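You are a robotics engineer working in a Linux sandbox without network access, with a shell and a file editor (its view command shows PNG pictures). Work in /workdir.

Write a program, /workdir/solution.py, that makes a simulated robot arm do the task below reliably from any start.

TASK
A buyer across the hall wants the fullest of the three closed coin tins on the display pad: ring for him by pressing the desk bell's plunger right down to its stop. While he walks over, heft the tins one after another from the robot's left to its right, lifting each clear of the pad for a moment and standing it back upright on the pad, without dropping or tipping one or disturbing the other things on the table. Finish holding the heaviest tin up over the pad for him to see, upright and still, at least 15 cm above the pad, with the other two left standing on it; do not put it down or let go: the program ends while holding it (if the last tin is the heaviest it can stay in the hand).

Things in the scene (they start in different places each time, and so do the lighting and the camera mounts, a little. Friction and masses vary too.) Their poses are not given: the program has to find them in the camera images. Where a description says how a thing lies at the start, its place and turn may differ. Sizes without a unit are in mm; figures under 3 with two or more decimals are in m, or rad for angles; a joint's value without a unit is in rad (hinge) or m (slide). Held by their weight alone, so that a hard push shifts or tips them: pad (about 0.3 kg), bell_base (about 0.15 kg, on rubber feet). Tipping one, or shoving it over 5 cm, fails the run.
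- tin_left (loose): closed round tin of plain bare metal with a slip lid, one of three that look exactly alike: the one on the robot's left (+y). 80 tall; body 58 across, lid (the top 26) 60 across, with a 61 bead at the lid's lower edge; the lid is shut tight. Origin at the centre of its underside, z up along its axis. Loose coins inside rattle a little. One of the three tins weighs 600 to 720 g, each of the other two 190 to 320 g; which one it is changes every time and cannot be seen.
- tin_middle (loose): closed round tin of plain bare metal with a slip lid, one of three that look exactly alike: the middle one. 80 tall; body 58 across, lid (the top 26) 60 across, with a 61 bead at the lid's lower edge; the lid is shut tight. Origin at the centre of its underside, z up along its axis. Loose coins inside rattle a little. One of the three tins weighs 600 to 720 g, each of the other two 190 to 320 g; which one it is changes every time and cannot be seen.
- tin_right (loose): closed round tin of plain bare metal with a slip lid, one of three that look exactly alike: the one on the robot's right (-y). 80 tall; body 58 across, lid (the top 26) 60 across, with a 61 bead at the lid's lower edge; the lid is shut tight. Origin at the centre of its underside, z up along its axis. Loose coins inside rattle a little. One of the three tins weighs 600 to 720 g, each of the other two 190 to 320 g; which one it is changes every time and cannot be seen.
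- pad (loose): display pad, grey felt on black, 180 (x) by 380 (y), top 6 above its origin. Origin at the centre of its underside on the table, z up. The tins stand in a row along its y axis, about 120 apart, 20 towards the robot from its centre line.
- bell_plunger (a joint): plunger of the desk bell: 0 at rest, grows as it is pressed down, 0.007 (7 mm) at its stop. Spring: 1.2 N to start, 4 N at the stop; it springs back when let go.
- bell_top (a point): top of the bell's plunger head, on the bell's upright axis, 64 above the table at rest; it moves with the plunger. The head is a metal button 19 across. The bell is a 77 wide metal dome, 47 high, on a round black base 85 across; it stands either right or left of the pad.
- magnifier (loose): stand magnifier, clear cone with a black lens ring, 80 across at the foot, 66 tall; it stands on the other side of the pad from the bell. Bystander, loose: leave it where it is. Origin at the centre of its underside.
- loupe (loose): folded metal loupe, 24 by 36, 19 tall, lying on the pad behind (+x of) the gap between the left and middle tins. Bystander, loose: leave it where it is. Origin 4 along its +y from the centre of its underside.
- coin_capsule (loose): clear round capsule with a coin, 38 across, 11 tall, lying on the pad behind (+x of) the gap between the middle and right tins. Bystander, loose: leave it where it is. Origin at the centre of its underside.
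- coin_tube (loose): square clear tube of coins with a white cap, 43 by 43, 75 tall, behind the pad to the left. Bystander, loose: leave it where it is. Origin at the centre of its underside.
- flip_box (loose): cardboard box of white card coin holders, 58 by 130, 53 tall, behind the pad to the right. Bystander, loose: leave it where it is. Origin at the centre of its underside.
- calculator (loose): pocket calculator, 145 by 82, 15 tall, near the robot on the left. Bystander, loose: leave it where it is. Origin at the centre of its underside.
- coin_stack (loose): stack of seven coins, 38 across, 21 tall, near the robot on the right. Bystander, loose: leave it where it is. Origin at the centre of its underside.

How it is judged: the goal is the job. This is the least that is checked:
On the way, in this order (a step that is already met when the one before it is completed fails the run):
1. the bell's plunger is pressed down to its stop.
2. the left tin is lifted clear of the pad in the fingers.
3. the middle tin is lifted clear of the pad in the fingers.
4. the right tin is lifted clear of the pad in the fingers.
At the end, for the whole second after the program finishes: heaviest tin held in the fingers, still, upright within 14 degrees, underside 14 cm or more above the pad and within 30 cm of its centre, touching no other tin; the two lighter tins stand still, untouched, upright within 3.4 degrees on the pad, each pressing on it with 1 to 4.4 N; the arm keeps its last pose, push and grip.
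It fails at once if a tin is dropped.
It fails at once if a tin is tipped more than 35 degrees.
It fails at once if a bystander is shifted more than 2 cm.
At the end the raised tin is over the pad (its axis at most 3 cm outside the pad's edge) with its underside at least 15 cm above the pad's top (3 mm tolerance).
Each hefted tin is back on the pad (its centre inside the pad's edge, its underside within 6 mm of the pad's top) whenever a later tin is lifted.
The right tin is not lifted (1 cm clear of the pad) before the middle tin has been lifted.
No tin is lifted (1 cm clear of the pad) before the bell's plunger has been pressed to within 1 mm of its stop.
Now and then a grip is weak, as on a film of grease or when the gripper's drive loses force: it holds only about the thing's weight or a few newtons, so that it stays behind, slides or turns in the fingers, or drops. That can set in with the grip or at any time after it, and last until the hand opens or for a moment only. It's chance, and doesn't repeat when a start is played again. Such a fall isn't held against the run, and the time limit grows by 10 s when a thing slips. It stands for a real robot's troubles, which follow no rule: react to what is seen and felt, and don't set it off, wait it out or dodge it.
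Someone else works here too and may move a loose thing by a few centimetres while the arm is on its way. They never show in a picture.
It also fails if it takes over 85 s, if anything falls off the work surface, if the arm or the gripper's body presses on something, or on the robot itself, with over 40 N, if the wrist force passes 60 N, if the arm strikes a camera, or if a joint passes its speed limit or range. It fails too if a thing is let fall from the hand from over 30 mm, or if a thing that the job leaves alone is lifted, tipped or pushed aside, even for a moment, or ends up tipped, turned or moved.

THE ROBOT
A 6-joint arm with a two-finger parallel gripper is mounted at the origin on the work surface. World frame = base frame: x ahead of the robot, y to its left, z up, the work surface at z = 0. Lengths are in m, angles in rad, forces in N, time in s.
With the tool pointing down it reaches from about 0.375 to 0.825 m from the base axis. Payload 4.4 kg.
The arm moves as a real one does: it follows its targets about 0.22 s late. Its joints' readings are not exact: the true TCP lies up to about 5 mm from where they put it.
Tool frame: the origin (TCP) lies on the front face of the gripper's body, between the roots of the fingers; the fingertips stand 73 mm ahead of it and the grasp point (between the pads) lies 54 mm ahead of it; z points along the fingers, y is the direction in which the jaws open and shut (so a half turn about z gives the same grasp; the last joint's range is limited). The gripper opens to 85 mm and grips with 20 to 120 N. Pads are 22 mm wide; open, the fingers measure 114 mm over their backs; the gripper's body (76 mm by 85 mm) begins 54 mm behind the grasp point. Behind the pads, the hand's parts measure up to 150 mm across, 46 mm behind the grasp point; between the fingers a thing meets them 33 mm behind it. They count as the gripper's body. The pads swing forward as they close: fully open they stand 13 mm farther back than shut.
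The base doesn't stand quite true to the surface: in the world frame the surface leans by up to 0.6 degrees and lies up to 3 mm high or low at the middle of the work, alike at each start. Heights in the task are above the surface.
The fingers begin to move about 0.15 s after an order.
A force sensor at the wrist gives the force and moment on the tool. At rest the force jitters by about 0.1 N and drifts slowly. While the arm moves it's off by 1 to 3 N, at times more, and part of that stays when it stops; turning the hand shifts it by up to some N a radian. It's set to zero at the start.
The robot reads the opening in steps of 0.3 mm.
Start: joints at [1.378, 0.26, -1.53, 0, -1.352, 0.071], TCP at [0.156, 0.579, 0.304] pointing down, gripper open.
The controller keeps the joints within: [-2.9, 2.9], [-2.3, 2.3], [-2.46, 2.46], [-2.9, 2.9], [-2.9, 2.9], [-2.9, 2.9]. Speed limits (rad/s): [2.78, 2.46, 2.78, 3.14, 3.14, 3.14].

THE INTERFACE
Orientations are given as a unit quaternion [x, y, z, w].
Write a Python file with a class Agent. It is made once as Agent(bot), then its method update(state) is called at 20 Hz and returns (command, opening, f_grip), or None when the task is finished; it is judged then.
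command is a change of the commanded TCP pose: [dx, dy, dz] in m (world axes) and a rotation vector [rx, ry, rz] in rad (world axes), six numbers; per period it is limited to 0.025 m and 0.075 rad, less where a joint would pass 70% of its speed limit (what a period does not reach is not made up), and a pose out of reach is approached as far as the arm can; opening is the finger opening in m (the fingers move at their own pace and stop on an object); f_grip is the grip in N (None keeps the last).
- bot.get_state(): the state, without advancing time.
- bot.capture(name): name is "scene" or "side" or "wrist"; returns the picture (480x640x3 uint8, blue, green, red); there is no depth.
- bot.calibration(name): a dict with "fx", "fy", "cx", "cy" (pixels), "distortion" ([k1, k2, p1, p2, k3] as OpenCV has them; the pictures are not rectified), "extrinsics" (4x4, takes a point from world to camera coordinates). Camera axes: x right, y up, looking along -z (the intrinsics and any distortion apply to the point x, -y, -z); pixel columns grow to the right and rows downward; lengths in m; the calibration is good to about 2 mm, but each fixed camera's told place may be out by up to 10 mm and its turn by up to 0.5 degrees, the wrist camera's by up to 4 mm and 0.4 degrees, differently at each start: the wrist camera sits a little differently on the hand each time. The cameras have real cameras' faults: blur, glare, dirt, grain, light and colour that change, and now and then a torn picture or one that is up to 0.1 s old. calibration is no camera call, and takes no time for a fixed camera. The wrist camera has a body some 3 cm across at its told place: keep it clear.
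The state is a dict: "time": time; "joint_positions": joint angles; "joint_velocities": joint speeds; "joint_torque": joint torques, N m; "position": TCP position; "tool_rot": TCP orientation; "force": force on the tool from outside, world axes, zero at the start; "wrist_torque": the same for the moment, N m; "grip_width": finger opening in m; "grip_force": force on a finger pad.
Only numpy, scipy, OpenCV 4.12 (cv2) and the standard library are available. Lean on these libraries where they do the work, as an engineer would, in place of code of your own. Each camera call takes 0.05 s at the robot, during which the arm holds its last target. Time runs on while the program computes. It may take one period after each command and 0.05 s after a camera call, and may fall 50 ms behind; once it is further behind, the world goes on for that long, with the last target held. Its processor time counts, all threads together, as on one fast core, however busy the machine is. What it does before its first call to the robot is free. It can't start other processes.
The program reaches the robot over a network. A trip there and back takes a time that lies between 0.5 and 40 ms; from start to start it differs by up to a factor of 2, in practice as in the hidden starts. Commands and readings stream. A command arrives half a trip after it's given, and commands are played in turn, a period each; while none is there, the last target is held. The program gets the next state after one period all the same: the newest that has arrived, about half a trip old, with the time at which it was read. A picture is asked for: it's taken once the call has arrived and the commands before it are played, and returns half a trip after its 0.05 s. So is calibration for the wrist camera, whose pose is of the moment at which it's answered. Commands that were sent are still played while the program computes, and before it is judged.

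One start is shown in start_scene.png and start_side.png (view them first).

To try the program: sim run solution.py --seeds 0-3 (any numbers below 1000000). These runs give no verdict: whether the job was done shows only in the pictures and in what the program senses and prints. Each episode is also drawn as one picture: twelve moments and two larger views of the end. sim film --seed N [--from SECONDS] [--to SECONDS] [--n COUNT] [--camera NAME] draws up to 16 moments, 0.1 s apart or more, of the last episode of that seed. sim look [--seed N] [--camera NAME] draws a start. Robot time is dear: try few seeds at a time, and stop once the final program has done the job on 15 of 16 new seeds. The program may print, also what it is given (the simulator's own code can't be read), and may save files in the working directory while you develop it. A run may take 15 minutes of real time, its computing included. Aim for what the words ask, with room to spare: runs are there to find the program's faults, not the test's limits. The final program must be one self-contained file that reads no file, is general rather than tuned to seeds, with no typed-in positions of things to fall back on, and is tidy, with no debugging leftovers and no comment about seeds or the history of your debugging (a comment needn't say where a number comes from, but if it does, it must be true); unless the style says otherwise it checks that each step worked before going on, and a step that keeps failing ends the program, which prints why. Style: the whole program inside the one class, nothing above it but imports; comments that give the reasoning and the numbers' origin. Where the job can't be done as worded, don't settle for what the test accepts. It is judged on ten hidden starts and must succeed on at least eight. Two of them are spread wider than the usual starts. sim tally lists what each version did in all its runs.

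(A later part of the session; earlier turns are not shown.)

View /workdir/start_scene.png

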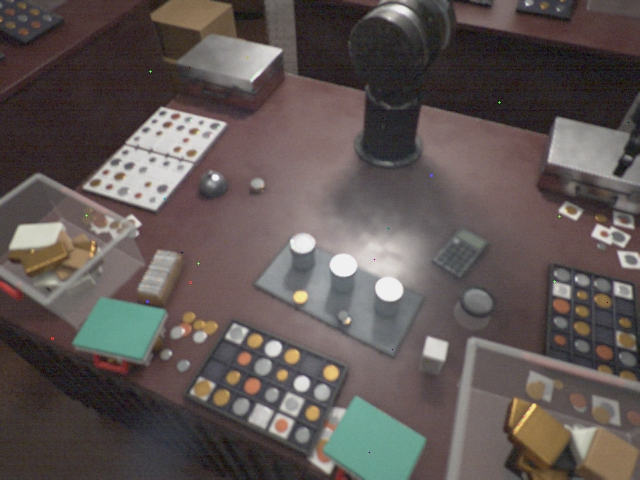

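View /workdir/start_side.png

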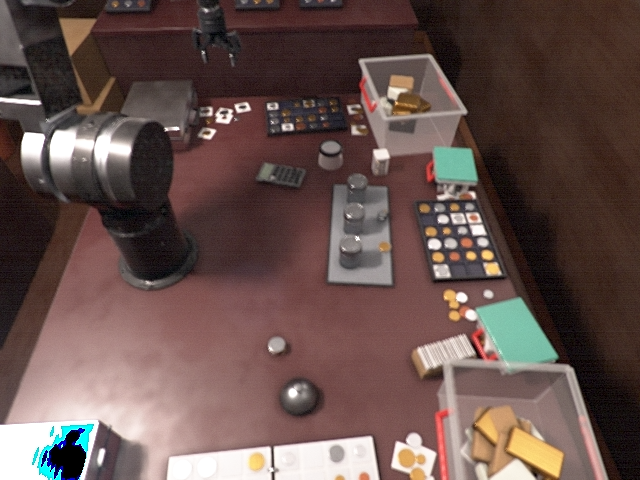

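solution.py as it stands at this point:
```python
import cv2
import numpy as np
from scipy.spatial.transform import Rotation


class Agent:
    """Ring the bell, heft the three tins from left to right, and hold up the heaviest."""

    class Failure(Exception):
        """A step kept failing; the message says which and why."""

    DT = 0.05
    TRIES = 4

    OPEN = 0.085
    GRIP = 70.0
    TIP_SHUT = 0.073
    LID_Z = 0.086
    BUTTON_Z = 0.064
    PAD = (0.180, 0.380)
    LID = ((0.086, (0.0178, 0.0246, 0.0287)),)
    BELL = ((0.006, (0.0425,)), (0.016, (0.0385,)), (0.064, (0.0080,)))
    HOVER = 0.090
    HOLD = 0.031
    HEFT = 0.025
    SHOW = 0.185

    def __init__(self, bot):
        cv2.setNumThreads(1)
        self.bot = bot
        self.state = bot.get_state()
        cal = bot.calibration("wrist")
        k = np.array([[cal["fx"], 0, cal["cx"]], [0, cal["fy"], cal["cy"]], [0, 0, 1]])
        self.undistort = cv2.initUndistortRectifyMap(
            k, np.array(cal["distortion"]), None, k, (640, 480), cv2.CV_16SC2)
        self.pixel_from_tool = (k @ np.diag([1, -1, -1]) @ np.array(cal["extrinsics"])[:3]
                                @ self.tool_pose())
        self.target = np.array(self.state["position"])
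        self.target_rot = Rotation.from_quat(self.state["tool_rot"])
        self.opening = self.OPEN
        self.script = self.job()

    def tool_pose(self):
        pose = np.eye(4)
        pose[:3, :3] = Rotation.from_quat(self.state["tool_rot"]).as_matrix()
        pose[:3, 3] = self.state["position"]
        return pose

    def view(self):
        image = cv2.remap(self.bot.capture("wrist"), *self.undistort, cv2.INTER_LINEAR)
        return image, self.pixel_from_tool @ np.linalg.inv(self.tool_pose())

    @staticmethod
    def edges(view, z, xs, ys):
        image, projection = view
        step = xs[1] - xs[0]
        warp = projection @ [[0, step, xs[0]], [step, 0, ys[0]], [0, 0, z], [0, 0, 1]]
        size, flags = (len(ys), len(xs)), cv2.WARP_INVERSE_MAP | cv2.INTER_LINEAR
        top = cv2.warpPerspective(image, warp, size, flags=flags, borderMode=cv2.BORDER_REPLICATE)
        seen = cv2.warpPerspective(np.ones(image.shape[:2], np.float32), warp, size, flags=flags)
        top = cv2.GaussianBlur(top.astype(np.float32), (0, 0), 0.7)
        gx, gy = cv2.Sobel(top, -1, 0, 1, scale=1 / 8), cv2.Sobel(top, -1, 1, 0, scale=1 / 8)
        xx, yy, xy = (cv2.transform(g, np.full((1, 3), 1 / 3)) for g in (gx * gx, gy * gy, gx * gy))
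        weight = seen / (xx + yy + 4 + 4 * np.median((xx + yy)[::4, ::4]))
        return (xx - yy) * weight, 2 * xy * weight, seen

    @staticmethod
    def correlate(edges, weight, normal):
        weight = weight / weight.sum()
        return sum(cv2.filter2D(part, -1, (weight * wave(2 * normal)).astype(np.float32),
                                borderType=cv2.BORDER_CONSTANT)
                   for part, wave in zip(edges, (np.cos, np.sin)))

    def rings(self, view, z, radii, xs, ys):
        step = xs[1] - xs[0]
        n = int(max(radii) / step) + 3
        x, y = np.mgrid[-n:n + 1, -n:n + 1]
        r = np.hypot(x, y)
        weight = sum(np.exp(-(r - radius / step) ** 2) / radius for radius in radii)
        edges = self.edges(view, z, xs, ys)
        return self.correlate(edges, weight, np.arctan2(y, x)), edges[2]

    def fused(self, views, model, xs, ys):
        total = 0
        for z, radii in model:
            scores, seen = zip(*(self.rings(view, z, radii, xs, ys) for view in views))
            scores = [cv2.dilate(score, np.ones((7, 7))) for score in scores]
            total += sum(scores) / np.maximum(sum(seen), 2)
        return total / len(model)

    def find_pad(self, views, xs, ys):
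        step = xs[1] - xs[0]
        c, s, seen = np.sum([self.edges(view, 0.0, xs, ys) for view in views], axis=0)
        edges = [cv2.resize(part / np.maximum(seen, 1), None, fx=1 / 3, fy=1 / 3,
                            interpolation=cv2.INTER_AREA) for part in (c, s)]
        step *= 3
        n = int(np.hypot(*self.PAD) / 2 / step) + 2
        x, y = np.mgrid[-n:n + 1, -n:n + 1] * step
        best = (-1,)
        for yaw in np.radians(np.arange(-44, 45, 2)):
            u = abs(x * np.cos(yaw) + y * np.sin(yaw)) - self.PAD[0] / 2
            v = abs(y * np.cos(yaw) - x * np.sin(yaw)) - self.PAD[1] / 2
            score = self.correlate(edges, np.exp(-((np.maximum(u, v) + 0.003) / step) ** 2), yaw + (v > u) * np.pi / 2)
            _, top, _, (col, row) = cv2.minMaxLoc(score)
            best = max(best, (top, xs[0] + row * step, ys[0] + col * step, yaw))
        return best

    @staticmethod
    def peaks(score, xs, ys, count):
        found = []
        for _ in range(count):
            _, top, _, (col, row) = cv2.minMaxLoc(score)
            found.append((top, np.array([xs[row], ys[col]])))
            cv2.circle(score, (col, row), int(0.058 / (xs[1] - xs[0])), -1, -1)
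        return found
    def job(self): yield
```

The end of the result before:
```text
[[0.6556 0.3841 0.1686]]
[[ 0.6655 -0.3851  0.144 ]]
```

```bash
cd /workdir; python3 - <<'E'
s=open('solution.py').read()
s=s.replace("    def job(self): yield\n",'''
    def match(self, view, model, guess, reach, rises, step=0.001):
        half = reach + max(max(radii) for _, radii in model) + 3 * step
        offsets = np.arange(-round(half / step), round(half / step) + 1) * step
        xs, ys = guess[0] + offsets, guess[1] + offsets
        near = (np.hypot(*np.meshgrid(offsets, offsets)) <= reach).astype(np.uint8)
        best = (-1,)
        for rise in rises:
            score = np.mean([self.rings(view, z + rise, radii, xs, ys)[0] for z, radii in model], axis=0)
            _, top, _, (col, row) = cv2.minMaxLoc(score, near)
            best = max(best, (top, xs[row], ys[col], rise))
        return best[0], np.array(best[1:3]), best[3]

    def locate(self, model, guess):
        shift = (self.tool_pose()[:3, :3] @ self.bias)[:2]
        score, xy, rise = self.match(self.view(), model, guess + shift, 0.05, self.rise + np.array([-0.004, 0, 0.004]))
        if score < self.SEEN:
            return None
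        again, xy2, _ = self.match(self.view(), model, xy, 0.005, [self.rise], 0.0005)
        print('locate', round(self.state['time'],2), round(score,2), round(again,2), xy, xy2, rise)
        if again < self.SEEN or np.linalg.norm(xy2 - xy) > 0.003:
            return None
        return xy2 - shift

    def lid_in_hand(self, sags):
        image = self.view()[0]
        view = image, self.pixel_from_tool @ np.diag([1, -1, -1, 1])
        score, xy, rise = self.match(view, self.LID, self.bias[:2] * [1, -1], 0.012, -self.LID_Z - self.HOLD - sags)
        print('inhand', round(self.state['time'],2), round(score,2), xy, round(-rise - self.LID_Z - self.HOLD,4))
        return score, xy - self.bias[:2] * [1, -1], -rise - self.LID_Z - self.HOLD

    # ---- motion
    def update(self, state):
        self.state = state
        try:
            return next(self.script), self.opening, self.GRIP
        except StopIteration:
            return None
        except self.Failure as why:
            print(f"Stopped at {state['time']:.1f} s: {why}")
            return None

    def wait(self, seconds):
        for _ in range(round(seconds / self.DT)):
            yield np.zeros(6)

    def step(self, move, turn=np.zeros(3)):
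        self.target = self.target + move
        self.target_rot = Rotation.from_rotvec(turn) * self.target_rot
        return np.r_[move, turn]

    def glide(self, position, yaw=None, speed=0.4, stop=None):
        move = np.array(position) - self.target
        turn = np.zeros(3)
        if yaw is not None:
            turn = (Rotation.from_euler("xz", [np.pi, yaw]) * self.target_rot.inv()).as_rotvec()
        distance = np.linalg.norm(move)
        seconds = max(1.5 * distance / speed, np.sqrt(6 * distance / 1.2), 1.5 * np.linalg.norm(turn) / 1.3, 0.2)
        u = np.linspace(0, 1, int(seconds / self.DT) + 2)
        for share in np.diff(u * u * (3 - 2 * u)):
            if stop and stop():
                return False
            yield self.step(move * share, turn * share)
        return True

    def settle(self):
        yield from self.wait(0.3)
        for _ in range(12):
            if np.max(np.abs(self.state["joint_velocities"])) < 0.012:
                break
            yield np.zeros(6)

    def go(self, position, yaw=None, speed=0.4):
        yield from self.glide(position, yaw, speed)
        yield from self.settle()

    def upthrust(self, seconds=0.25):
        readings = []
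        for _ in range(round(seconds / self.DT)):
            yield np.zeros(6)
            readings.append(self.state["force"][2])
        return np.mean(readings)

    def fingers(self, opening):
        self.opening = opening
        yield from self.wait(0.3)
        for _ in range(30):
            width = self.state["grip_width"]
            yield from self.wait(0.1)
            if abs(self.state["grip_width"] - width) < 0.0005:
                break

    def travel(self, xy, z, yaw):
        safe = self.LID_Z + self.rise + self.HOVER
        if np.linalg.norm(xy - self.target[:2]) > 0.06:
            if self.target[2] < safe - 0.001:
                yield from self.glide([*self.target[:2], safe])
            yield from self.glide([*xy, max(z, safe)], yaw)
        if np.linalg.norm([*xy, z] - self.target) > 1e-4:
            yield from self.glide([*xy, z], yaw)
        yield from self.settle()

    def centre_over(self, model, guess, yaw):
        z = model[-1][0] + self.rise + self.HOVER
        asides = [(0, 0), (-0.03, 0), (-0.02, 0.03), (-0.02, -0.03)]
        for _ in range(7):
            aside = Rotation.from_euler("z", yaw).as_matrix()[:2, :2] @ asides[0]
            yield from self.travel(guess + aside, z + 0.02 * any(aside), yaw)
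            xy = self.locate(model, guess)
            if xy is None:
                asides.pop(0)
                if not asides:
                    break
            elif np.linalg.norm(xy - guess) < 0.010:
                return xy
            else:
                guess = xy
        return None

    # ---- job
    def survey(self):
        xs, ys = np.arange(0.25, 0.85, 0.0015), np.arange(-0.62, 0.62, 0.0015)
        views = []
        for x, z, direction in ((0.52, 0.44, 1), (0.47, 0.38, -1)):
            for y in direction * np.array([0.33, 0.11, -0.11, -0.33]):
                yield from self.go([x, y, z], 0.0)
                views.append(self.view())
            score, px, py, yaw = self.find_pad(views, xs, ys)
            dx, dy = np.meshgrid(xs - px, ys - py, indexing="ij")
            across, along = dx * np.cos(yaw) + dy * np.sin(yaw), dy * np.cos(yaw) - dx * np.sin(yaw)
            row = (abs(across + 0.020) < 0.050) & (abs(along) < self.PAD[1] / 2)
            beside = (abs(across) < 0.28) & (abs(along) > self.PAD[1] / 2 + 0.015)
            tins = self.peaks(self.fused(views, self.LID, xs, ys) * row, xs, ys, 3)
            bells = self.peaks(self.fused(views, self.BELL, xs, ys) * beside, xs, ys, 3)
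            print('survey', score, px, py, yaw, tins, bells)
            if score > 0.35 and tins[-1][0] > 0.42 and bells[0][0] > 0.42:
                break
        self.tins = sorted((xy for _, xy in tins), key=lambda xy: -xy[1])
        self.grasp_yaw = yaw + np.pi / 2
        return [xy for _, xy in bells]

    def calibrate(self):
        for attempt in range(self.TRIES):
            i = (1 + attempt) % 3
            seen, turns = [], []
            for yaw in (0.0, np.pi / 2):
                xy = yield from self.centre_over(self.LID, self.tins[i], yaw)
                if xy is None:
                    break
                if not seen:
                    sc, xy, self.rise = self.match(self.view(), self.LID, xy, 0.006, np.arange(-0.015, 0.0151, 0.0015), 0.0005)
                    print('rise', sc, self.rise)
                self.tins[i] = xy
                seen.append(xy)
                turns.append(self.tool_pose()[:2, :2])
            else:
                bias = np.linalg.solve(turns[0] - turns[1], seen[0] - seen[1])
                print('bias', bias)
                if np.linalg.norm(bias) < 0.009:
                    self.bias = np.r_[bias, 0]
                    return
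        raise self.Failure("no lid could be seen well enough to calibrate the wrist camera")

    def ring(self, candidates):
        for guess in candidates:
            xy = yield from self.centre_over(self.BELL, guess, 0.0)
            if xy is None:
                continue
            self.opening = 0.0
            top = self.BUTTON_Z + self.rise + self.TIP_SHUT
            yield from self.go([*xy, top + 0.012])
            yield from self.fingers(0.0)
            tare = yield from self.upthrust()
            while self.state["force"][2] - tare < 8 and self.target[2] > top - 0.02:
                yield self.step(np.array([0, 0, -0.008 * self.DT]))
            yield from self.wait(0.5)
            yield from self.go(self.target + [0, 0, 0.005])
            yield from self.upthrust()
            yield from self.go(self.target + [0, 0, 0.025])
            self.opening = self.OPEN
            return
        raise self.Failure("bell")

    def heft(self, i):
        xy = yield from self.centre_over(self.LID, self.tins[i], self.grasp_yaw)
        self.tins[i] = xy
        z = self.LID_Z + self.rise + self.HOLD
        yield from self.go([*xy, z], speed=0.08)
        self.lid_in_hand(np.arange(-0.009, 0.01, 0.003))
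        tare = yield from self.upthrust()
        yield from self.fingers(0.0)
        self.lid_in_hand(np.arange(-0.009, 0.01, 0.003))
        yield from self.go(self.target + [0, 0, self.HEFT], speed=0.06)
        weight = tare - (yield from self.upthrust(0.4))
        self.lid_in_hand(np.arange(-0.009, 0.03, 0.003))
        print('weight', i, weight, self.state['grip_width'], self.state['grip_force'])
        return weight

    def put_back(self):
        yield from self.go(self.target - [0, 0, self.HEFT], speed=0.04)
        yield from self.fingers(self.OPEN)

    def job(self):
        bells = yield from self.survey()
        yield from self.calibrate()
        yield from self.ring(bells)
        weights = []
        for i in range(3):
            weights.append((yield from self.heft(i)))
            if i < 2 or np.argmax(weights) != 2:
                yield from self.put_back()
        if np.argmax(weights) != 2:
            yield from self.heft(int(np.argmax(weights)))
        yield from self.go(self.target + [0, 0, self.SHOW - self.HEFT], speed=0.15)
        self.lid_in_hand(np.arange(-0.009, 0.03, 0.003))
''')
s=s.replace("        self.script = self.job()","        self.rise = 0.0\n        self.bias = np.zeros(3)\n        self.script = self.job()").replace("    SHOW =","    SEEN = 0.35\n    SHOW =")
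open('solution.py','w').write(s)
E
cat > wrap.txt <<'E'

import pickle as _pk, time as _tm
np.set_printoptions(precision=4,suppress=True,linewidth=200)
_Base=Agent
class Agent(_Base):
    def __init__(s,bot):
        s._log=[];s._views=[];s._cal=bot.calibration('wrist')
        super().__init__(bot)
    def view(s):
        v=super().view(); s._views.append((s.state,v)); return v
    def update(s,st):
        s._log.append((st,s.target.copy(),s.opening))
        try: r=super().update(st)
        except Exception:
            import traceback; print(traceback.format_exc()); r=None
        if r is None:
            n='/workdir/data/r_%d.pkl'%(_tm.time_ns()//1000%10**10); print(n)
            _pk.dump(dict(log=s._log,views=s._views,P=s.pixel_from_tool,bias=s.bias,rise=s.rise,tins=getattr(s,'tins',None)),open(n,'wb'))
        return r
E
cat solution.py wrap.txt > dev.py; sim run dev.py --seeds 0-1
```

```text
seed 0: ran (64.01 s, 2.03 s of it while the program computed)
  peaks (forces smoothed over 0.04 s; joint_speed as a share of its limit): {'wrist_N': 50.63, 'joint_speed': 0.39}
  printed:
    survey 0.6003360748291016 0.4615000000000002 0.07750000000000068 -0.20943951023931956 [(0.45422041416168213, array([ 0.433, -0.053])), (0.3844468891620636, array([0.4465, 0.091 ])), (0.2933062016963959, array([0.4765, 0.205 ]))] [(0.6178812980651855, array([ 0.463 , -0.3095])), (0.49235799908638, array([0.505 , 0.4045])), (0.4151637852191925, array([0.343 , 0.3235]))]
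    survey 0.6353127956390381 0.4615000000000002 0.07750000000000068 -0.20943951023931956 [(0.44297710061073303, array([ 0.4345, -0.0395])), (0.4108082950115204, array([0.4465, 0.091 ])), (0.33960598707199097, array([0.4765, 0.205 ]))] [(0.6472068428993225, array([ 0.463, -0.308])), (0.5323681235313416, array([ 0.6115, -0.5225])), (0.4764014780521393, array([0.5065, 0.4045]))]
    locate 18.03 0.49 0.51 [0.4465 0.09  ] [0.449 0.09 ] -0.004
    rise 0.6415320634841919 -0.0075000000000000015
    locate 20.71 0.54 0.7 [0.4515 0.0845] [0.451  0.0865] -0.011500000000000002
    bias [-0.0053  0.0003]
    locate 23.59 0.48 0.35 [ 0.4597 -0.3143] [ 0.4587 -0.3133] -0.0035000000000000014
    locate 32.28 0.37 0.54 [0.4786 0.2018] [0.4781 0.2023] -0.011500000000000002
    inhand 33.97 0.47 [ 0.0017 -0.0013] -0.003
    inhand 34.81 0.4 [-0.0053 -0.0013] 0.003
    inhand 36.36 0.43 [-0.0003 -0.0023] 0.003
    weight 0 1.982384016662707 0.058786000000000005 75.15496373176575
    locate 40.26 0.55 0.63 [0.4512 0.0873] [0.4502 0.0868] -0.0075000000000000015
    inhand 41.94 0.5 [-0.0003 -0.0003] 0.0
    inhand 42.78 0.42 [-0.0013 -0.0013] 0.003
    inhand 44.33 0.43 [-0.0013 -0.0013] 0.003
    weight 1 6.312144018735562 0.058786000000000005 76.19954109191895
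    locate 48.23 0.53 0.62 [ 0.4307 -0.0497] [ 0.4292 -0.0502] -0.0075000000000000015
    inhand 49.97 0.5 [-0.0043 -0.0013] 0.0
    inhand 50.81 0.42 [ 0.0007 -0.0013] 0.0
    inhand 52.41 0.43 [-0.0003 -0.0003] 0.003
    weight 2 3.311581783259165 0.058786000000000005 75.34062623977661
    locate 56.31 0.51 0.63 [0.4511 0.0838] [0.4501 0.0858] -0.011500000000000002
    inhand 57.99 0.49 [-0.0003 -0.0023] 0.0
    inhand 58.83 0.42 [-0.0053 -0.0003] 0.003
    inhand 60.43 0.43 [-0.0003 -0.0013] 0.003
    weight 1 6.439516898792577 0.058786000000000005 76.2017011642456
    inhand 62.53 0.42 [-0.0073  0.0007] 0.009
    /workdir/data/r_4281268339.pkl
seed 1: ran (51.22 s, 1.0 s of it while the program computed)
  peaks (forces smoothed over 0.04 s; joint_speed as a share of its limit): {'wrist_N': 49.67, 'joint_speed': 0.53}
  printed:
    survey 0.6276636719703674 0.5515000000000003 -0.0034999999999995035 0.17453292519943295 [(0.6658617258071899, array([0.505, 0.112])), (0.6500517725944519, array([ 0.5455, -0.116 ])), (0.5973836779594421, array([ 0.5395, -0.0035]))] [(0.6735418438911438, array([0.4495, 0.2575])), (0.4383811056613922, array([ 0.502 , -0.3905])), (0.34919264912605286, array([ 0.6745, -0.35  ]))]
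    locate 10.57 0.62 0.48 [ 0.5335 -0.0125] [ 0.536  -0.0135] -0.004
    locate 11.57 0.65 0.48 [ 0.534  -0.0125] [ 0.536 -0.013] -0.004
    rise 0.731113612651825 -0.0075000000000000015
    locate 14.43 0.66 0.66 [ 0.533  -0.0185] [ 0.533  -0.0195] -0.011500000000000002
    bias [-0.0045 -0.0035]
    locate 17.24 0.61 0.5 [0.446 0.258] [0.446  0.2575] -0.0035000000000000014
    locate 26.75 0.66 0.68 [0.5063 0.106 ] [0.5058 0.1055] -0.011500000000000002
    inhand 28.46 0.46 [-0.0045  0.0035] 0.003
    inhand 29.29 0.39 [-0.0045  0.0035] 0.003
    inhand 30.82 0.38 [-0.0045  0.0035] 0.003
    weight 0 2.705102237194221 0.058786000000000005 75.32883524894714
    locate 34.56 0.72 0.72 [ 0.5343 -0.0215] [ 0.5333 -0.0185] -0.011500000000000002
    locate 35.62 0.72 0.77 [ 0.5323 -0.0185] [ 0.5333 -0.018 ] -0.011500000000000002
    inhand 37.73 0.44 [-0.0035  0.0035] 0.0
    inhand 38.56 0.35 [-0.0065  0.0045] 0.006
    inhand 40.09 0.36 [-0.0055  0.0045] 0.003
    weight 1 2.178001617099714 0.058786000000000005 75.19564948295965
    locate 43.73 0.69 0.68 [ 0.5478 -0.123 ] [ 0.5478 -0.1225] -0.011500000000000002
    inhand 45.38 0.43 [-0.0035  0.0035] 0.0
    inhand 46.22 0.36 [-0.0045  0.0035] 0.003
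    inhand 47.74 0.36 [-0.0045  0.0035] 0.003
    weight 2 6.132694111615338 0.058786000000000005 76.13981308963048
    inhand 49.83 0.38 [-0.0015  0.0045] 0.006
    /workdir/data/r_4267170596.pkl
seed 0 drawn, picture: /workdir/pics/film_9_0.png
seed 1 drawn, picture: /workdir/pics/film_9_1.png
2 run
```

View /workdir/pics/film_9_1.png

```bash
cd /workdir; python3 -c "import matplotlib" ; cat > lg.py <<'E'
import sys,pickle,numpy as np
np.set_printoptions(precision=4,suppress=True,linewidth=200)
d=pickle.load(open(sys.argv[1],'rb'));a,b=map(float,sys.argv[2:4]);k=int(sys.argv[4]) if len(sys.argv)>4 else 1
for st,t,o in d['log'][::k]:
    if a<=st['time']<=b: print('%.2f'%st['time'],'cz %.4f'%t[2],'z %.4f'%st['position'][2],'dxy',((st['position']-t)[:2]*1000).round(1),'F',st['force'].round(2),'M',st['wrist_torque'].round(2),'w %.4f gf %.1f'%(st['grip_width'],st['grip_force']),'qd %.3f'%abs(st['joint_velocities']).max())
E
python3 lg.py data/r_4267170596.pkl 18.5 24.5 2;echo; python3 lg.py data/r_4267170596.pkl 26.5 33 2
cat > vw.py <<'E'
import sys,pickle,numpy as np,cv2
d=pickle.load(open(sys.argv[1],'rb'));ts=list(map(float,sys.argv[2:]))
T=[]
for t in ts:
    st,v=min(d['views'],key=lambda v:abs(v[0]['time']-t));im=v[0].copy();cv2.putText(im,'%.2f'%st['time'],(10,25),0,.8,(0,255,0),2);T.append(im)
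while len(T)%3:T.append(T[0]*0)
cv2.imwrite('m1.png',np.vstack([np.hstack(T[i:i+3]) for i in range(0,len(T),3)]))
E
python3 vw.py data/r_4267170596.pkl 17.24 26.75 28.46 29.29 30.82 49.83
```

View /workdir/m1.png

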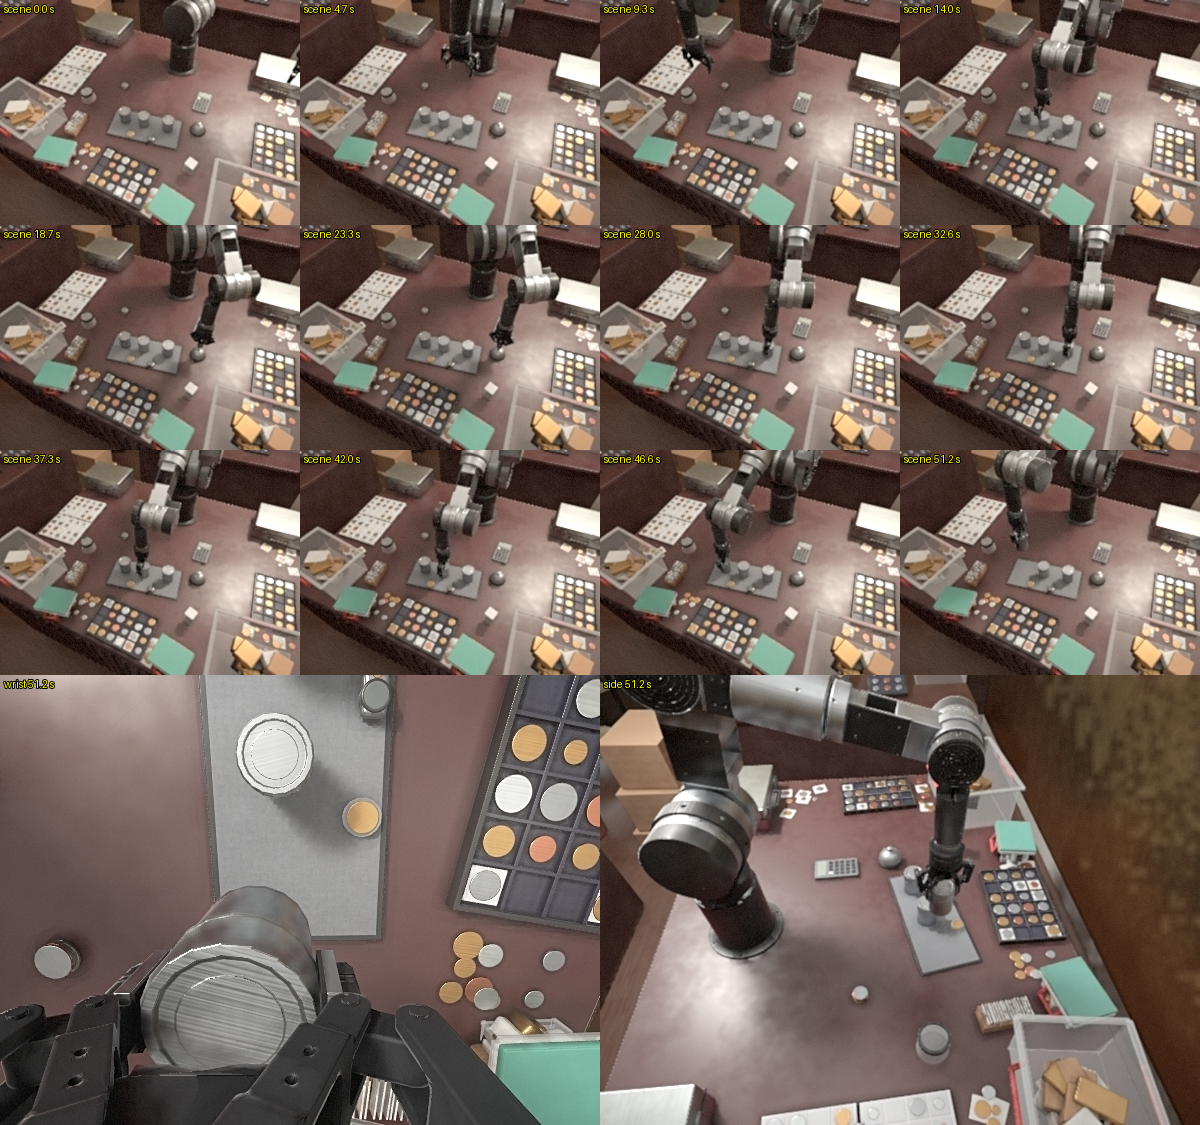

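```text
18.50 cz 0.1415 z 0.1425 dxy [0.2 0.6] F [-0.69  0.07  0.24] M [-0.01  0.02 -0.01] w 0.0000 gf 0.0 qd 0.011
18.60 cz 0.1415 z 0.1421 dxy [0.1 0.5] F [-0.59  0.12 -0.06] M [0.01 0.   0.01] w 0.0000 gf 0.0 qd 0.005
18.70 cz 0.1415 z 0.1420 dxy [0.  0.4] F [-0.53  0.38  0.03] M [0.02 0.03 0.  ] w 0.0000 gf 0.0 qd 0.013
18.80 cz 0.1415 z 0.1420 dxy [0.3 0.2] F [-0.33 -0.08 -0.24] M [-0.01  0.01 -0.  ] w 0.0000 gf 0.0 qd 0.002
18.90 cz 0.1407 z 0.1421 dxy [0.3 0.2] F [-0.27 -0.04 -0.04] M [ 0.02  0.01 -0.02] w 0.0000 gf 0.0 qd 0.001
19.00 cz 0.1399 z 0.1420 dxy [0.3 0.2] F [-0.3  -0.01 -0.18] M [-0.    0.    0.01] w 0.0000 gf 0.0 qd 0.003
19.10 cz 0.1391 z 0.1418 dxy [0.4 0.3] F [-0.17  0.24 -0.08] M [0. 0. 0.] w 0.0000 gf 0.0 qd 0.020
19.20 cz 0.1383 z 0.1407 dxy [-0.1 -0. ] F [-0.55 -0.07  0.12] M [-0.01  0.    0.02] w 0.0000 gf 0.0 qd 0.014
19.30 cz 0.1375 z 0.1396 dxy [-0.2 -0.1] F [-0.27 -0.02 -0.24] M [0.01 0.01 0.  ] w 0.0000 gf 0.0 qd 0.019
19.40 cz 0.1367 z 0.1388 dxy [-0.1 -0. ] F [ 0.07 -0.1  -0.16] M [-0.01  0.01  0.  ] w 0.0000 gf 0.0 qd 0.017
19.50 cz 0.1359 z 0.1382 dxy [0.1 0.1] F [-0.34  0.02  0.16] M [ 0.01 -0.01  0.  ] w 0.0000 gf 0.0 qd 0.015
19.60 cz 0.1351 z 0.1377 dxy [0.3 0.2] F [-0.34 -0.07  0.16] M [-0.01  0.01 -0.  ] w 0.0000 gf 0.0 qd 0.014
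19.70 cz 0.1343 z 0.1372 dxy [0.5 0.4] F [-0.65 -0.21  0.22] M [ 0.    0.01 -0.01] w 0.0000 gf 0.0 qd 0.019
19.80 cz 0.1335 z 0.1362 dxy [0.3 0.2] F [-0.13 -0.33  0.05] M [-0. -0.  0.] w 0.0000 gf 0.0 qd 0.017
19.90 cz 0.1327 z 0.1350 dxy [-0.1 -0.1] F [-0.5  -0.01 -0.28] M [-0.01  0.02  0.  ] w 0.0000 gf 0.0 qd 0.019
20.00 cz 0.1319 z 0.1342 dxy [-0.1 -0.1] F [-0.42  0.12 -0.05] M [ 0.    0.02 -0.01] w 0.0000 gf 0.0 qd 0.015
20.10 cz 0.1311 z 0.1335 dxy [0.  0.1] F [-0.56  0.14 -0.35] M [ 0.    0.01 -0.01] w 0.0000 gf 0.0 qd 0.017
20.20 cz 0.1303 z 0.1328 dxy [0.2 0.2] F [-0.48  0.33  0.25] M [-0.01 -0.01 -0.  ] w 0.0000 gf 0.0 qd 0.017
20.30 cz 0.1295 z 0.1322 dxy [0.4 0.3] F [-0.54  0.06 -0.34] M [ 0.    0.   -0.01] w 0.0000 gf 0.0 qd 0.015
20.40 cz 0.1287 z 0.1316 dxy [0.6 0.4] F [-0.35  0.17 -0.12] M [ 0.    0.01 -0.  ] w 0.0000 gf 0.0 qd 0.020
20.50 cz 0.1279 z 0.1304 dxy [0.1 0.1] F [-0.29  0.11 -0.14] M [-0.   -0.01  0.01] w 0.0000 gf 0.0 qd 0.015
20.60 cz 0.1271 z 0.1294 dxy [-0.1 -0. ] F [0.29 0.43 1.27] M [ 0.1  -0.14  0.01] w 0.0000 gf 0.6 qd 0.020
20.70 cz 0.1263 z 0.1287 dxy [-0.  0.] F [-0.28 -0.14  1.96] M [-0.    0.01  0.  ] w 0.0000 gf 0.7 qd 0.013
20.80 cz 0.1255 z 0.1280 dxy [0.1 0.1] F [-1.51 -0.97  1.98] M [-0.13  0.22 -0.01] w -0.0000 gf 0.9 qd 0.012
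20.90 cz 0.1247 z 0.1274 dxy [0.2 0.2] F [-1.52 -1.23  1.83] M [-0.14  0.21 -0.01] w -0.0000 gf 1.0 qd 0.019
21.00 cz 0.1239 z 0.1267 dxy [0.4 0.3] F [-1.6  -0.71  2.43] M [-0.16  0.27  0.01] w -0.0000 gf 1.1 qd 0.016
21.10 cz 0.1231 z 0.1258 dxy [0.3 0.3] F [-0.16 -0.19  2.72] M [-0.01 -0.03  0.01] w -0.0000 gf 1.3 qd 0.026
21.20 cz 0.1223 z 0.1247 dxy [0.2 0.2] F [1.67 1.06 2.77] M [ 0.18 -0.32 -0.02] w 0.0000 gf 1.5 qd 0.014
21.30 cz 0.1215 z 0.1240 dxy [0.2 0.2] F [1.13 0.86 3.34] M [ 0.14 -0.26 -0.01] w 0.0000 gf 1.6 qd 0.012
21.40 cz 0.1207 z 0.1234 dxy [0.3 0.2] F [0.11 0.23 3.66] M [ 0.03 -0.1  -0.  ] w 0.0000 gf 1.8 qd 0.013
21.50 cz 0.1199 z 0.1226 dxy [0.3 0.3] F [-1.29 -0.35  5.33] M [-0.09  0.13  0.  ] w -0.0000 gf 2.6 qd 0.013
21.60 cz 0.1195 z 0.1221 dxy [0.4 0.3] F [-3.88 -1.17 22.36] M [-0.2  0.7  0. ] w 0.0000 gf 11.2 qd 0.009
21.70 cz 0.1195 z 0.1218 dxy [0.4 0.3] F [-6.57 -2.22 33.23] M [-0.39  1.25 -0.  ] w 0.0000 gf 16.6 qd 0.005
21.80 cz 0.1195 z 0.1217 dxy [0.5 0.4] F [-8.17 -2.88 37.04] M [-0.54  1.59  0.  ] w 0.0000 gf 18.5 qd 0.002
21.90 cz 0.1195 z 0.1217 dxy [0.5 0.4] F [-8.9  -3.21 38.02] M [-0.62  1.73  0.01] w 0.0000 gf 19.0 qd 0.002
22.00 cz 0.1195 z 0.1217 dxy [0.5 0.4] F [-9.34 -3.58 38.66] M [-0.66  1.81  0.03] w 0.0000 gf 19.4 qd 0.001
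22.10 cz 0.1200 z 0.1217 dxy [0.5 0.4] F [-9.5  -3.58 39.11] M [-0.66  1.84  0.04] w 0.0000 gf 19.6 qd 0.001
22.20 cz 0.1227 z 0.1217 dxy [0.5 0.4] F [-9.55 -3.69 39.34] M [-0.67  1.84  0.02] w 0.0000 gf 19.7 qd 0.002
22.30 cz 0.1245 z 0.1217 dxy [0.5 0.4] F [-9.52 -3.56 39.19] M [-0.68  1.85  0.01] w 0.0000 gf 19.7 qd 0.001
22.40 cz 0.1245 z 0.1217 dxy [0.5 0.4] F [-9.66 -3.53 39.14] M [-0.67  1.85  0.02] w 0.0000 gf 19.7 qd 0.002
22.50 cz 0.1245 z 0.1217 dxy [0.5 0.4] F [-9.59 -3.57 39.15] M [-0.66  1.85  0.03] w 0.0000 gf 19.7 qd 0.002
22.60 cz 0.1245 z 0.1217 dxy [0.5 0.4] F [-9.6  -3.52 39.23] M [-0.68  1.85  0.01] w 0.0000 gf 19.7 qd 0.001
22.70 cz 0.1245 z 0.1217 dxy [0.5 0.4] F [-9.62 -3.7  39.15] M [-0.67  1.85  0.02] w 0.0000 gf 19.7 qd 0.001
22.80 cz 0.1245 z 0.1217 dxy [0.5 0.4] F [-9.62 -3.54 39.13] M [-0.66  1.84  0.02] w 0.0000 gf 19.7 qd 0.002
22.90 cz 0.1256 z 0.1217 dxy [0.5 0.4] F [-9.5  -3.57 39.18] M [-0.67  1.84  0.01] w 0.0000 gf 19.7 qd 0.001
23.00 cz 0.1324 z 0.1217 dxy [0.5 0.4] F [-8.59 -3.02 39.  ] M [-0.56  1.67  0.02] w 0.0000 gf 19.6 qd 0.018
23.10 cz 0.1416 z 0.1224 dxy [0.2 0.2] F [ 3.12  2.93 13.8 ] M [ 0.51 -0.7   0.  ] w 0.0000 gf 7.0 qd 0.039
23.20 cz 0.1484 z 0.1250 dxy [-1.4 -0.9] F [1.75 1.41 2.58] M [ 0.2  -0.29  0.  ] w 0.0000 gf 1.4 qd 0.134
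23.30 cz 0.1495 z 0.1306 dxy [-3.5 -2.3] F [-0.5   0.24  0.24] M [-0.01  0.02  0.01] w 0.0000 gf 0.0 qd 0.171
23.40 cz 0.1495 z 0.1384 dxy [-3.8 -2.5] F [-0.83 -0.37 -0.09] M [0.   0.03 0.02] w 0.0000 gf 0.0 qd 0.138
23.50 cz 0.1495 z 0.1461 dxy [-1.4 -0.9] F [-0.41 -0.13 -0.01] M [ 0.01 -0.    0.  ] w 0.0000 gf 0.0 qd 0.077
23.60 cz 0.1495 z 0.1501 dxy [0.4 0.3] F [-0.23  0.2   0.53] M [ 0.01 -0.    0.01] w 0.0000 gf 0.0 qd 0.026
23.70 cz 0.1495 z 0.1507 dxy [0.5 0.4] F [-0.22  0.3  -0.09] M [0.01 0.   0.01] w 0.0000 gf 0.0 qd 0.012
23.80 cz 0.1506 z 0.1507 dxy [0.3 0.2] F [-0.29  0.08 -0.02] M [-0.    0.02 -0.  ] w 0.0000 gf 0.0 qd 0.008
23.90 cz 0.1570 z 0.1507 dxy [0.1 0.1] F [-0.21  0.08  0.01] M [0.01 0.   0.01] w 0.0000 gf 0.0 qd 0.023
24.00 cz 0.1647 z 0.1510 dxy [-0.7 -0.4] F [-0.24  0.71 -0.11] M [ 0.01  0.01 -0.  ] w 0.0096 gf 0.0 qd 0.076
24.10 cz 0.1685 z 0.1535 dxy [-1.2 -0.8] F [-0.92 -0.18 -0.31] M [-0.    0.01  0.01] w 0.0245 gf 0.0 qd 0.111
24.20 cz 0.1685 z 0.1595 dxy [-1.   0.6] F [-0.54 -0.03  0.52] M [-0.01  0.01  0.01] w 0.0396 gf 0.0 qd 0.103
24.30 cz 0.1685 z 0.1661 dxy [-0.8  4.1] F [ 0.   -0.01  0.52] M [ 0.01  0.01 -0.01] w 0.0543 gf 0.0 qd 0.091
24.40 cz 0.1685 z 0.1698 dxy [-1.6  7.9] F [-0.42  0.28 -0.15] M [0.02 0.02 0.  ] w 0.0689 gf 0.0 qd 0.247
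24.50 cz 0.1685 z 0.1707 dxy [-2.8 11.5] F [ 0.37  0.28 -0.05] M [0.02 0.01 0.01] w 0.0822 gf 0.0 qd 0.443

26.50 cz 0.1685 z 0.1716 dxy [0.8 0.9] F [ 0.25  0.32 -0.49] M [-0.01 -0.    0.  ] w 0.0851 gf 0.0 qd 0.056
26.60 cz 0.1685 z 0.1702 dxy [0.3 0.7] F [ 0.23  0.47 -0.16] M [ 0.02  0.   -0.01] w 0.0851 gf 0.0 qd 0.025
26.70 cz 0.1685 z 0.1692 dxy [0.  0.6] F [0.11 0.25 0.07] M [ 0.01  0.01 -0.01] w 0.0851 gf 0.0 qd 0.014
26.96 cz 0.1682 z 0.1689 dxy [-0.2  0.3] F [-0.03  0.18  0.13] M [-0.    0.01  0.  ] w 0.0851 gf 0.0 qd 0.022
27.06 cz 0.1658 z 0.1689 dxy [-0.4  0.3] F [0.19 0.36 0.04] M [-0.    0.01  0.  ] w 0.0851 gf 0.0 qd 0.002
27.16 cz 0.1613 z 0.1689 dxy [-0.7  0.4] F [0.36 0.25 0.04] M [ 0.01  0.01 -0.01] w 0.0851 gf 0.0 qd 0.006
27.26 cz 0.1554 z 0.1679 dxy [-1.4  0.4] F [0.15 0.14 0.26] M [-0.   -0.   -0.01] w 0.0851 gf 0.0 qd 0.037
27.36 cz 0.1485 z 0.1650 dxy [-0.1  0.9] F [0.08 0.27 0.16] M [-0.    0.01 -0.  ] w 0.0851 gf 0.0 qd 0.121
27.46 cz 0.1409 z 0.1603 dxy [1.3 1.4] F [-0.17  0.19 -0.35] M [ 0.02 -0.    0.  ] w 0.0851 gf 0.0 qd 0.128
27.56 cz 0.1333 z 0.1542 dxy [2.4 1.8] F [0.85 0.19 0.39] M [ 0.01 -0.01  0.  ] w 0.0851 gf 0.0 qd 0.143
27.66 cz 0.1259 z 0.1459 dxy [1.5 1.5] F [ 0.35 -0.17 -0.09] M [ 0.   -0.01  0.01] w 0.0851 gf 0.0 qd 0.147
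27.76 cz 0.1195 z 0.1369 dxy [-0.3  0.9] F [-0.1   0.04 -0.06] M [-0.    0.   -0.01] w 0.0851 gf 0.0 qd 0.149
27.86 cz 0.1142 z 0.1291 dxy [-1.   0.6] F [ 0.25  0.52 -0.11] M [-0.01  0.01 -0.  ] w 0.0851 gf 0.0 qd 0.139
27.96 cz 0.1108 z 0.1226 dxy [-0.8  0.5] F [0.27 0.38 0.48] M [ 0.01  0.   -0.01] w 0.0851 gf 0.0 qd 0.121
28.06 cz 0.1095 z 0.1172 dxy [-0.5  0.4] F [ 0.25  0.26 -0.19] M [-0.01  0.01 -0.02] w 0.0851 gf 0.0 qd 0.093
28.16 cz 0.1095 z 0.1133 dxy [-0.4  0.3] F [ 0.28  0.58 -0.21] M [ 0.01  0.01 -0.01] w 0.0851 gf 0.0 qd 0.057
28.26 cz 0.1095 z 0.1111 dxy [-0.4  0.2] F [ 0.19  0.09 -0.13] M [-0.01 -0.01  0.01] w 0.0851 gf 0.0 qd 0.029
28.36 cz 0.1095 z 0.1106 dxy [-0.1  0.3] F [0.61 0.1  0.02] M [ 0.   -0.02 -0.01] w 0.0851 gf 0.0 qd 0.014
28.46 cz 0.1095 z 0.1106 dxy [0.2 0.4] F [ 0.39 -0.01  0.07] M [-0.   -0.   -0.01] w 0.0851 gf 0.0 qd 0.006
28.64 cz 0.1095 z 0.1106 dxy [0.3 0.4] F [ 0.48 -0.1   0.02] M [ 0.02  0.01 -0.01] w 0.0851 gf 0.0 qd 0.003
28.74 cz 0.1095 z 0.1106 dxy [0.4 0.4] F [0.3  0.16 0.08] M [ 0.01  0.01 -0.  ] w 0.0851 gf 0.0 qd 0.003
28.84 cz 0.1095 z 0.1106 dxy [0.4 0.4] F [0.34 0.01 0.07] M [-0.    0.02 -0.02] w 0.0851 gf 0.0 qd 0.002
28.94 cz 0.1095 z 0.1106 dxy [0.4 0.4] F [ 0.48 -0.02  0.06] M [ 0.01 -0.02 -0.01] w 0.0851 gf 0.0 qd 0.001
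29.04 cz 0.1095 z 0.1106 dxy [0.4 0.4] F [0.44 0.08 0.02] M [ 0.01 -0.    0.01] w 0.0761 gf 0.0 qd 0.003
29.14 cz 0.1095 z 0.1102 dxy [0.2 0.4] F [ 0.46  0.25 -0.11] M [-0.   -0.01 -0.  ] w 0.0622 gf 0.0 qd 0.009
29.24 cz 0.1095 z 0.1103 dxy [0.3 0.4] F [-2.18  0.87 49.22] M [-0.01  0.74 -0.04] w 0.0588 gf 68.5 qd 0.002
29.43 cz 0.1099 z 0.1103 dxy [0.3 0.4] F [-2.31  0.77 49.63] M [ 0.01  0.74 -0.03] w 0.0588 gf 68.4 qd 0.002
29.52 cz 0.1129 z 0.1103 dxy [0.3 0.4] F [-2.34  0.81 49.59] M [ 0.03  0.74 -0.04] w 0.0588 gf 68.4 qd 0.002
29.62 cz 0.1177 z 0.1103 dxy [0.3 0.4] F [-2.3   0.84 49.47] M [ 0.03  0.75 -0.03] w 0.0588 gf 68.4 qd 0.003
29.73 cz 0.1234 z 0.1104 dxy [0.3 0.4] F [-1.49  0.27 35.53] M [-0.06  0.64 -0.02] w 0.0588 gf 67.6 qd 0.008
29.82 cz 0.1289 z 0.1114 dxy [-0.8  0.1] F [ 0.29  0.18 -3.13] M [0.   0.01 0.  ] w 0.0588 gf 75.3 qd 0.103
29.93 cz 0.1329 z 0.1148 dxy [-2.9 -0.6] F [ 0.16 -0.   -2.71] M [-0.01  0.01 -0.  ] w 0.0588 gf 75.3 qd 0.129
30.02 cz 0.1345 z 0.1209 dxy [-3.7 -0.8] F [ 0.27 -0.08 -2.59] M [0.   0.01 0.  ] w 0.0588 gf 75.3 qd 0.130
30.12 cz 0.1345 z 0.1274 dxy [-3.4 -0.7] F [ 0.05  0.55 -2.47] M [-0.01  0.03 -0.  ] w 0.0588 gf 75.3 qd 0.106
30.23 cz 0.1345 z 0.1328 dxy [-1.5 -0.1] F [ 0.5   0.49 -2.27] M [ 0.02 -0.01 -0.01] w 0.0588 gf 75.3 qd 0.043
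30.32 cz 0.1345 z 0.1351 dxy [0.  0.3] F [ 0.14  0.32 -2.79] M [0.   0.02 0.01] w 0.0588 gf 75.3 qd 0.025
30.43 cz 0.1345 z 0.1356 dxy [0.3 0.4] F [ 0.59  0.32 -2.55] M [ 0.01 -0.   -0.01] w 0.0588 gf 75.3 qd 0.009
30.52 cz 0.1345 z 0.1356 dxy [0.2 0.4] F [ 0.36  0.5  -2.62] M [ 0.    0.   -0.01] w 0.0588 gf 75.3 qd 0.006
30.62 cz 0.1345 z 0.1356 dxy [0.1 0.3] F [ 0.37  0.51 -2.55] M [-0.    0.01 -0.02] w 0.0588 gf 75.3 qd 0.002
30.73 cz 0.1345 z 0.1356 dxy [0.  0.3] F [ 0.37  0.52 -2.64] M [-0.01 -0.01 -0.01] w 0.0588 gf 75.3 qd 0.002
30.82 cz 0.1345 z 0.1356 dxy [-0.   0.3] F [ 0.41  0.67 -2.74] M [0.   0.01 0.01] w 0.0588 gf 75.3 qd 0.002
31.01 cz 0.1337 z 0.1357 dxy [0.1 0.3] F [ 0.21  0.4  -2.75] M [-0.01  0.02 -0.01] w 0.0588 gf 75.3 qd 0.008
31.11 cz 0.1316 z 0.1362 dxy [0.7 0.5] F [ 0.44  0.55 -2.66] M [-0.01 -0.    0.  ] w 0.0588 gf 75.3 qd 0.006
31.21 cz 0.1286 z 0.1356 dxy [0.6 0.5] F [ 0.23  0.63 -2.52] M [-0.01 -0.   -0.  ] w 0.0588 gf 75.3 qd 0.024
31.31 cz 0.1249 z 0.1339 dxy [-0.1  0.3] F [ 0.23  0.15 -2.55] M [-0.   -0.01 -0.01] w 0.0588 gf 75.3 qd 0.042
31.41 cz 0.1210 z 0.1314 dxy [0.4 0.4] F [ 0.28  0.05 -2.01] M [ 0.01 -0.01 -0.  ] w 0.0588 gf 75.3 qd 0.097
31.51 cz 0.1172 z 0.1283 dxy [1.6 0.8] F [-0.02  0.22 -2.43] M [-0.01  0.02 -0.01] w 0.0588 gf 75.3 qd 0.084
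31.61 cz 0.1138 z 0.1251 dxy [2.6 1.1] F [ 0.05  0.2  -2.56] M [0.01 0.01 0.  ] w 0.0588 gf 75.3 qd 0.083
31.71 cz 0.1112 z 0.1214 dxy [2.8 1.2] F [ 0.08  0.34 -2.59] M [ 0.01 -0.01  0.01] w 0.0588 gf 75.3 qd 0.075
31.81 cz 0.1097 z 0.1169 dxy [1.4 0.7] F [-0.3   0.14 -2.72] M [-0.    0.02  0.01] w 0.0588 gf 75.3 qd 0.063
31.91 cz 0.1095 z 0.1132 dxy [0.1 0.3] F [ 0.3   0.42 -2.89] M [ 0.    0.02 -0.01] w 0.0588 gf 75.3 qd 0.048
32.01 cz 0.1095 z 0.1112 dxy [-0.2  0.3] F [ 0.08  0.22 -2.67] M [ 0.01  0.   -0.02] w 0.0588 gf 75.3 qd 0.025
32.11 cz 0.1095 z 0.1106 dxy [0.  0.3] F [-1.45 -0.16  6.06] M [-0.09  0.35 -0.01] w 0.0588 gf 75.6 qd 0.004
32.21 cz 0.1095 z 0.1106 dxy [0.2 0.3] F [-1.86 -0.31  6.4 ] M [-0.12  0.53 -0.01] w 0.0588 gf 75.8 qd 0.008
32.31 cz 0.1095 z 0.1106 dxy [0.2 0.4] F [-1.82 -0.26  6.46] M [-0.13  0.58  0.02] w 0.0588 gf 75.8 qd 0.003
32.41 cz 0.1095 z 0.1106 dxy [0.5 0.5] F [0.2  0.47 0.08] M [ 0.   -0.01 -0.02] w 0.0681 gf 0.0 qd 0.005
32.51 cz 0.1095 z 0.1106 dxy [0.5 0.5] F [0.2  0.33 0.45] M [ 0.02  0.01 -0.01] w 0.0814 gf 0.0 qd 0.002
32.61 cz 0.1095 z 0.1106 dxy [0.5 0.5] F [0.12 0.36 0.28] M [ 0.02 -0.    0.  ] w 0.0851 gf 0.0 qd 0.001
32.71 cz 0.1109 z 0.1106 dxy [0.5 0.5] F [0.04 0.37 0.23] M [0.01 0.01 0.  ] w 0.0851 gf 0.0 qd 0.002
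32.81 cz 0.1203 z 0.1106 dxy [0.5 0.5] F [0.2  0.39 0.23] M [-0.    0.01 -0.01] w 0.0851 gf 0.0 qd 0.002
32.91 cz 0.1350 z 0.1106 dxy [0.5 0.5] F [ 0.42  0.46 -0.08] M [0.01 0.01 0.  ] w 0.0851 gf 0.0 qd 0.011
Traceback (most recent call last):
  File "<string>", line 1, in <module>
    import matplotlib
ModuleNotFoundError: No module named 'matplotlib'
```

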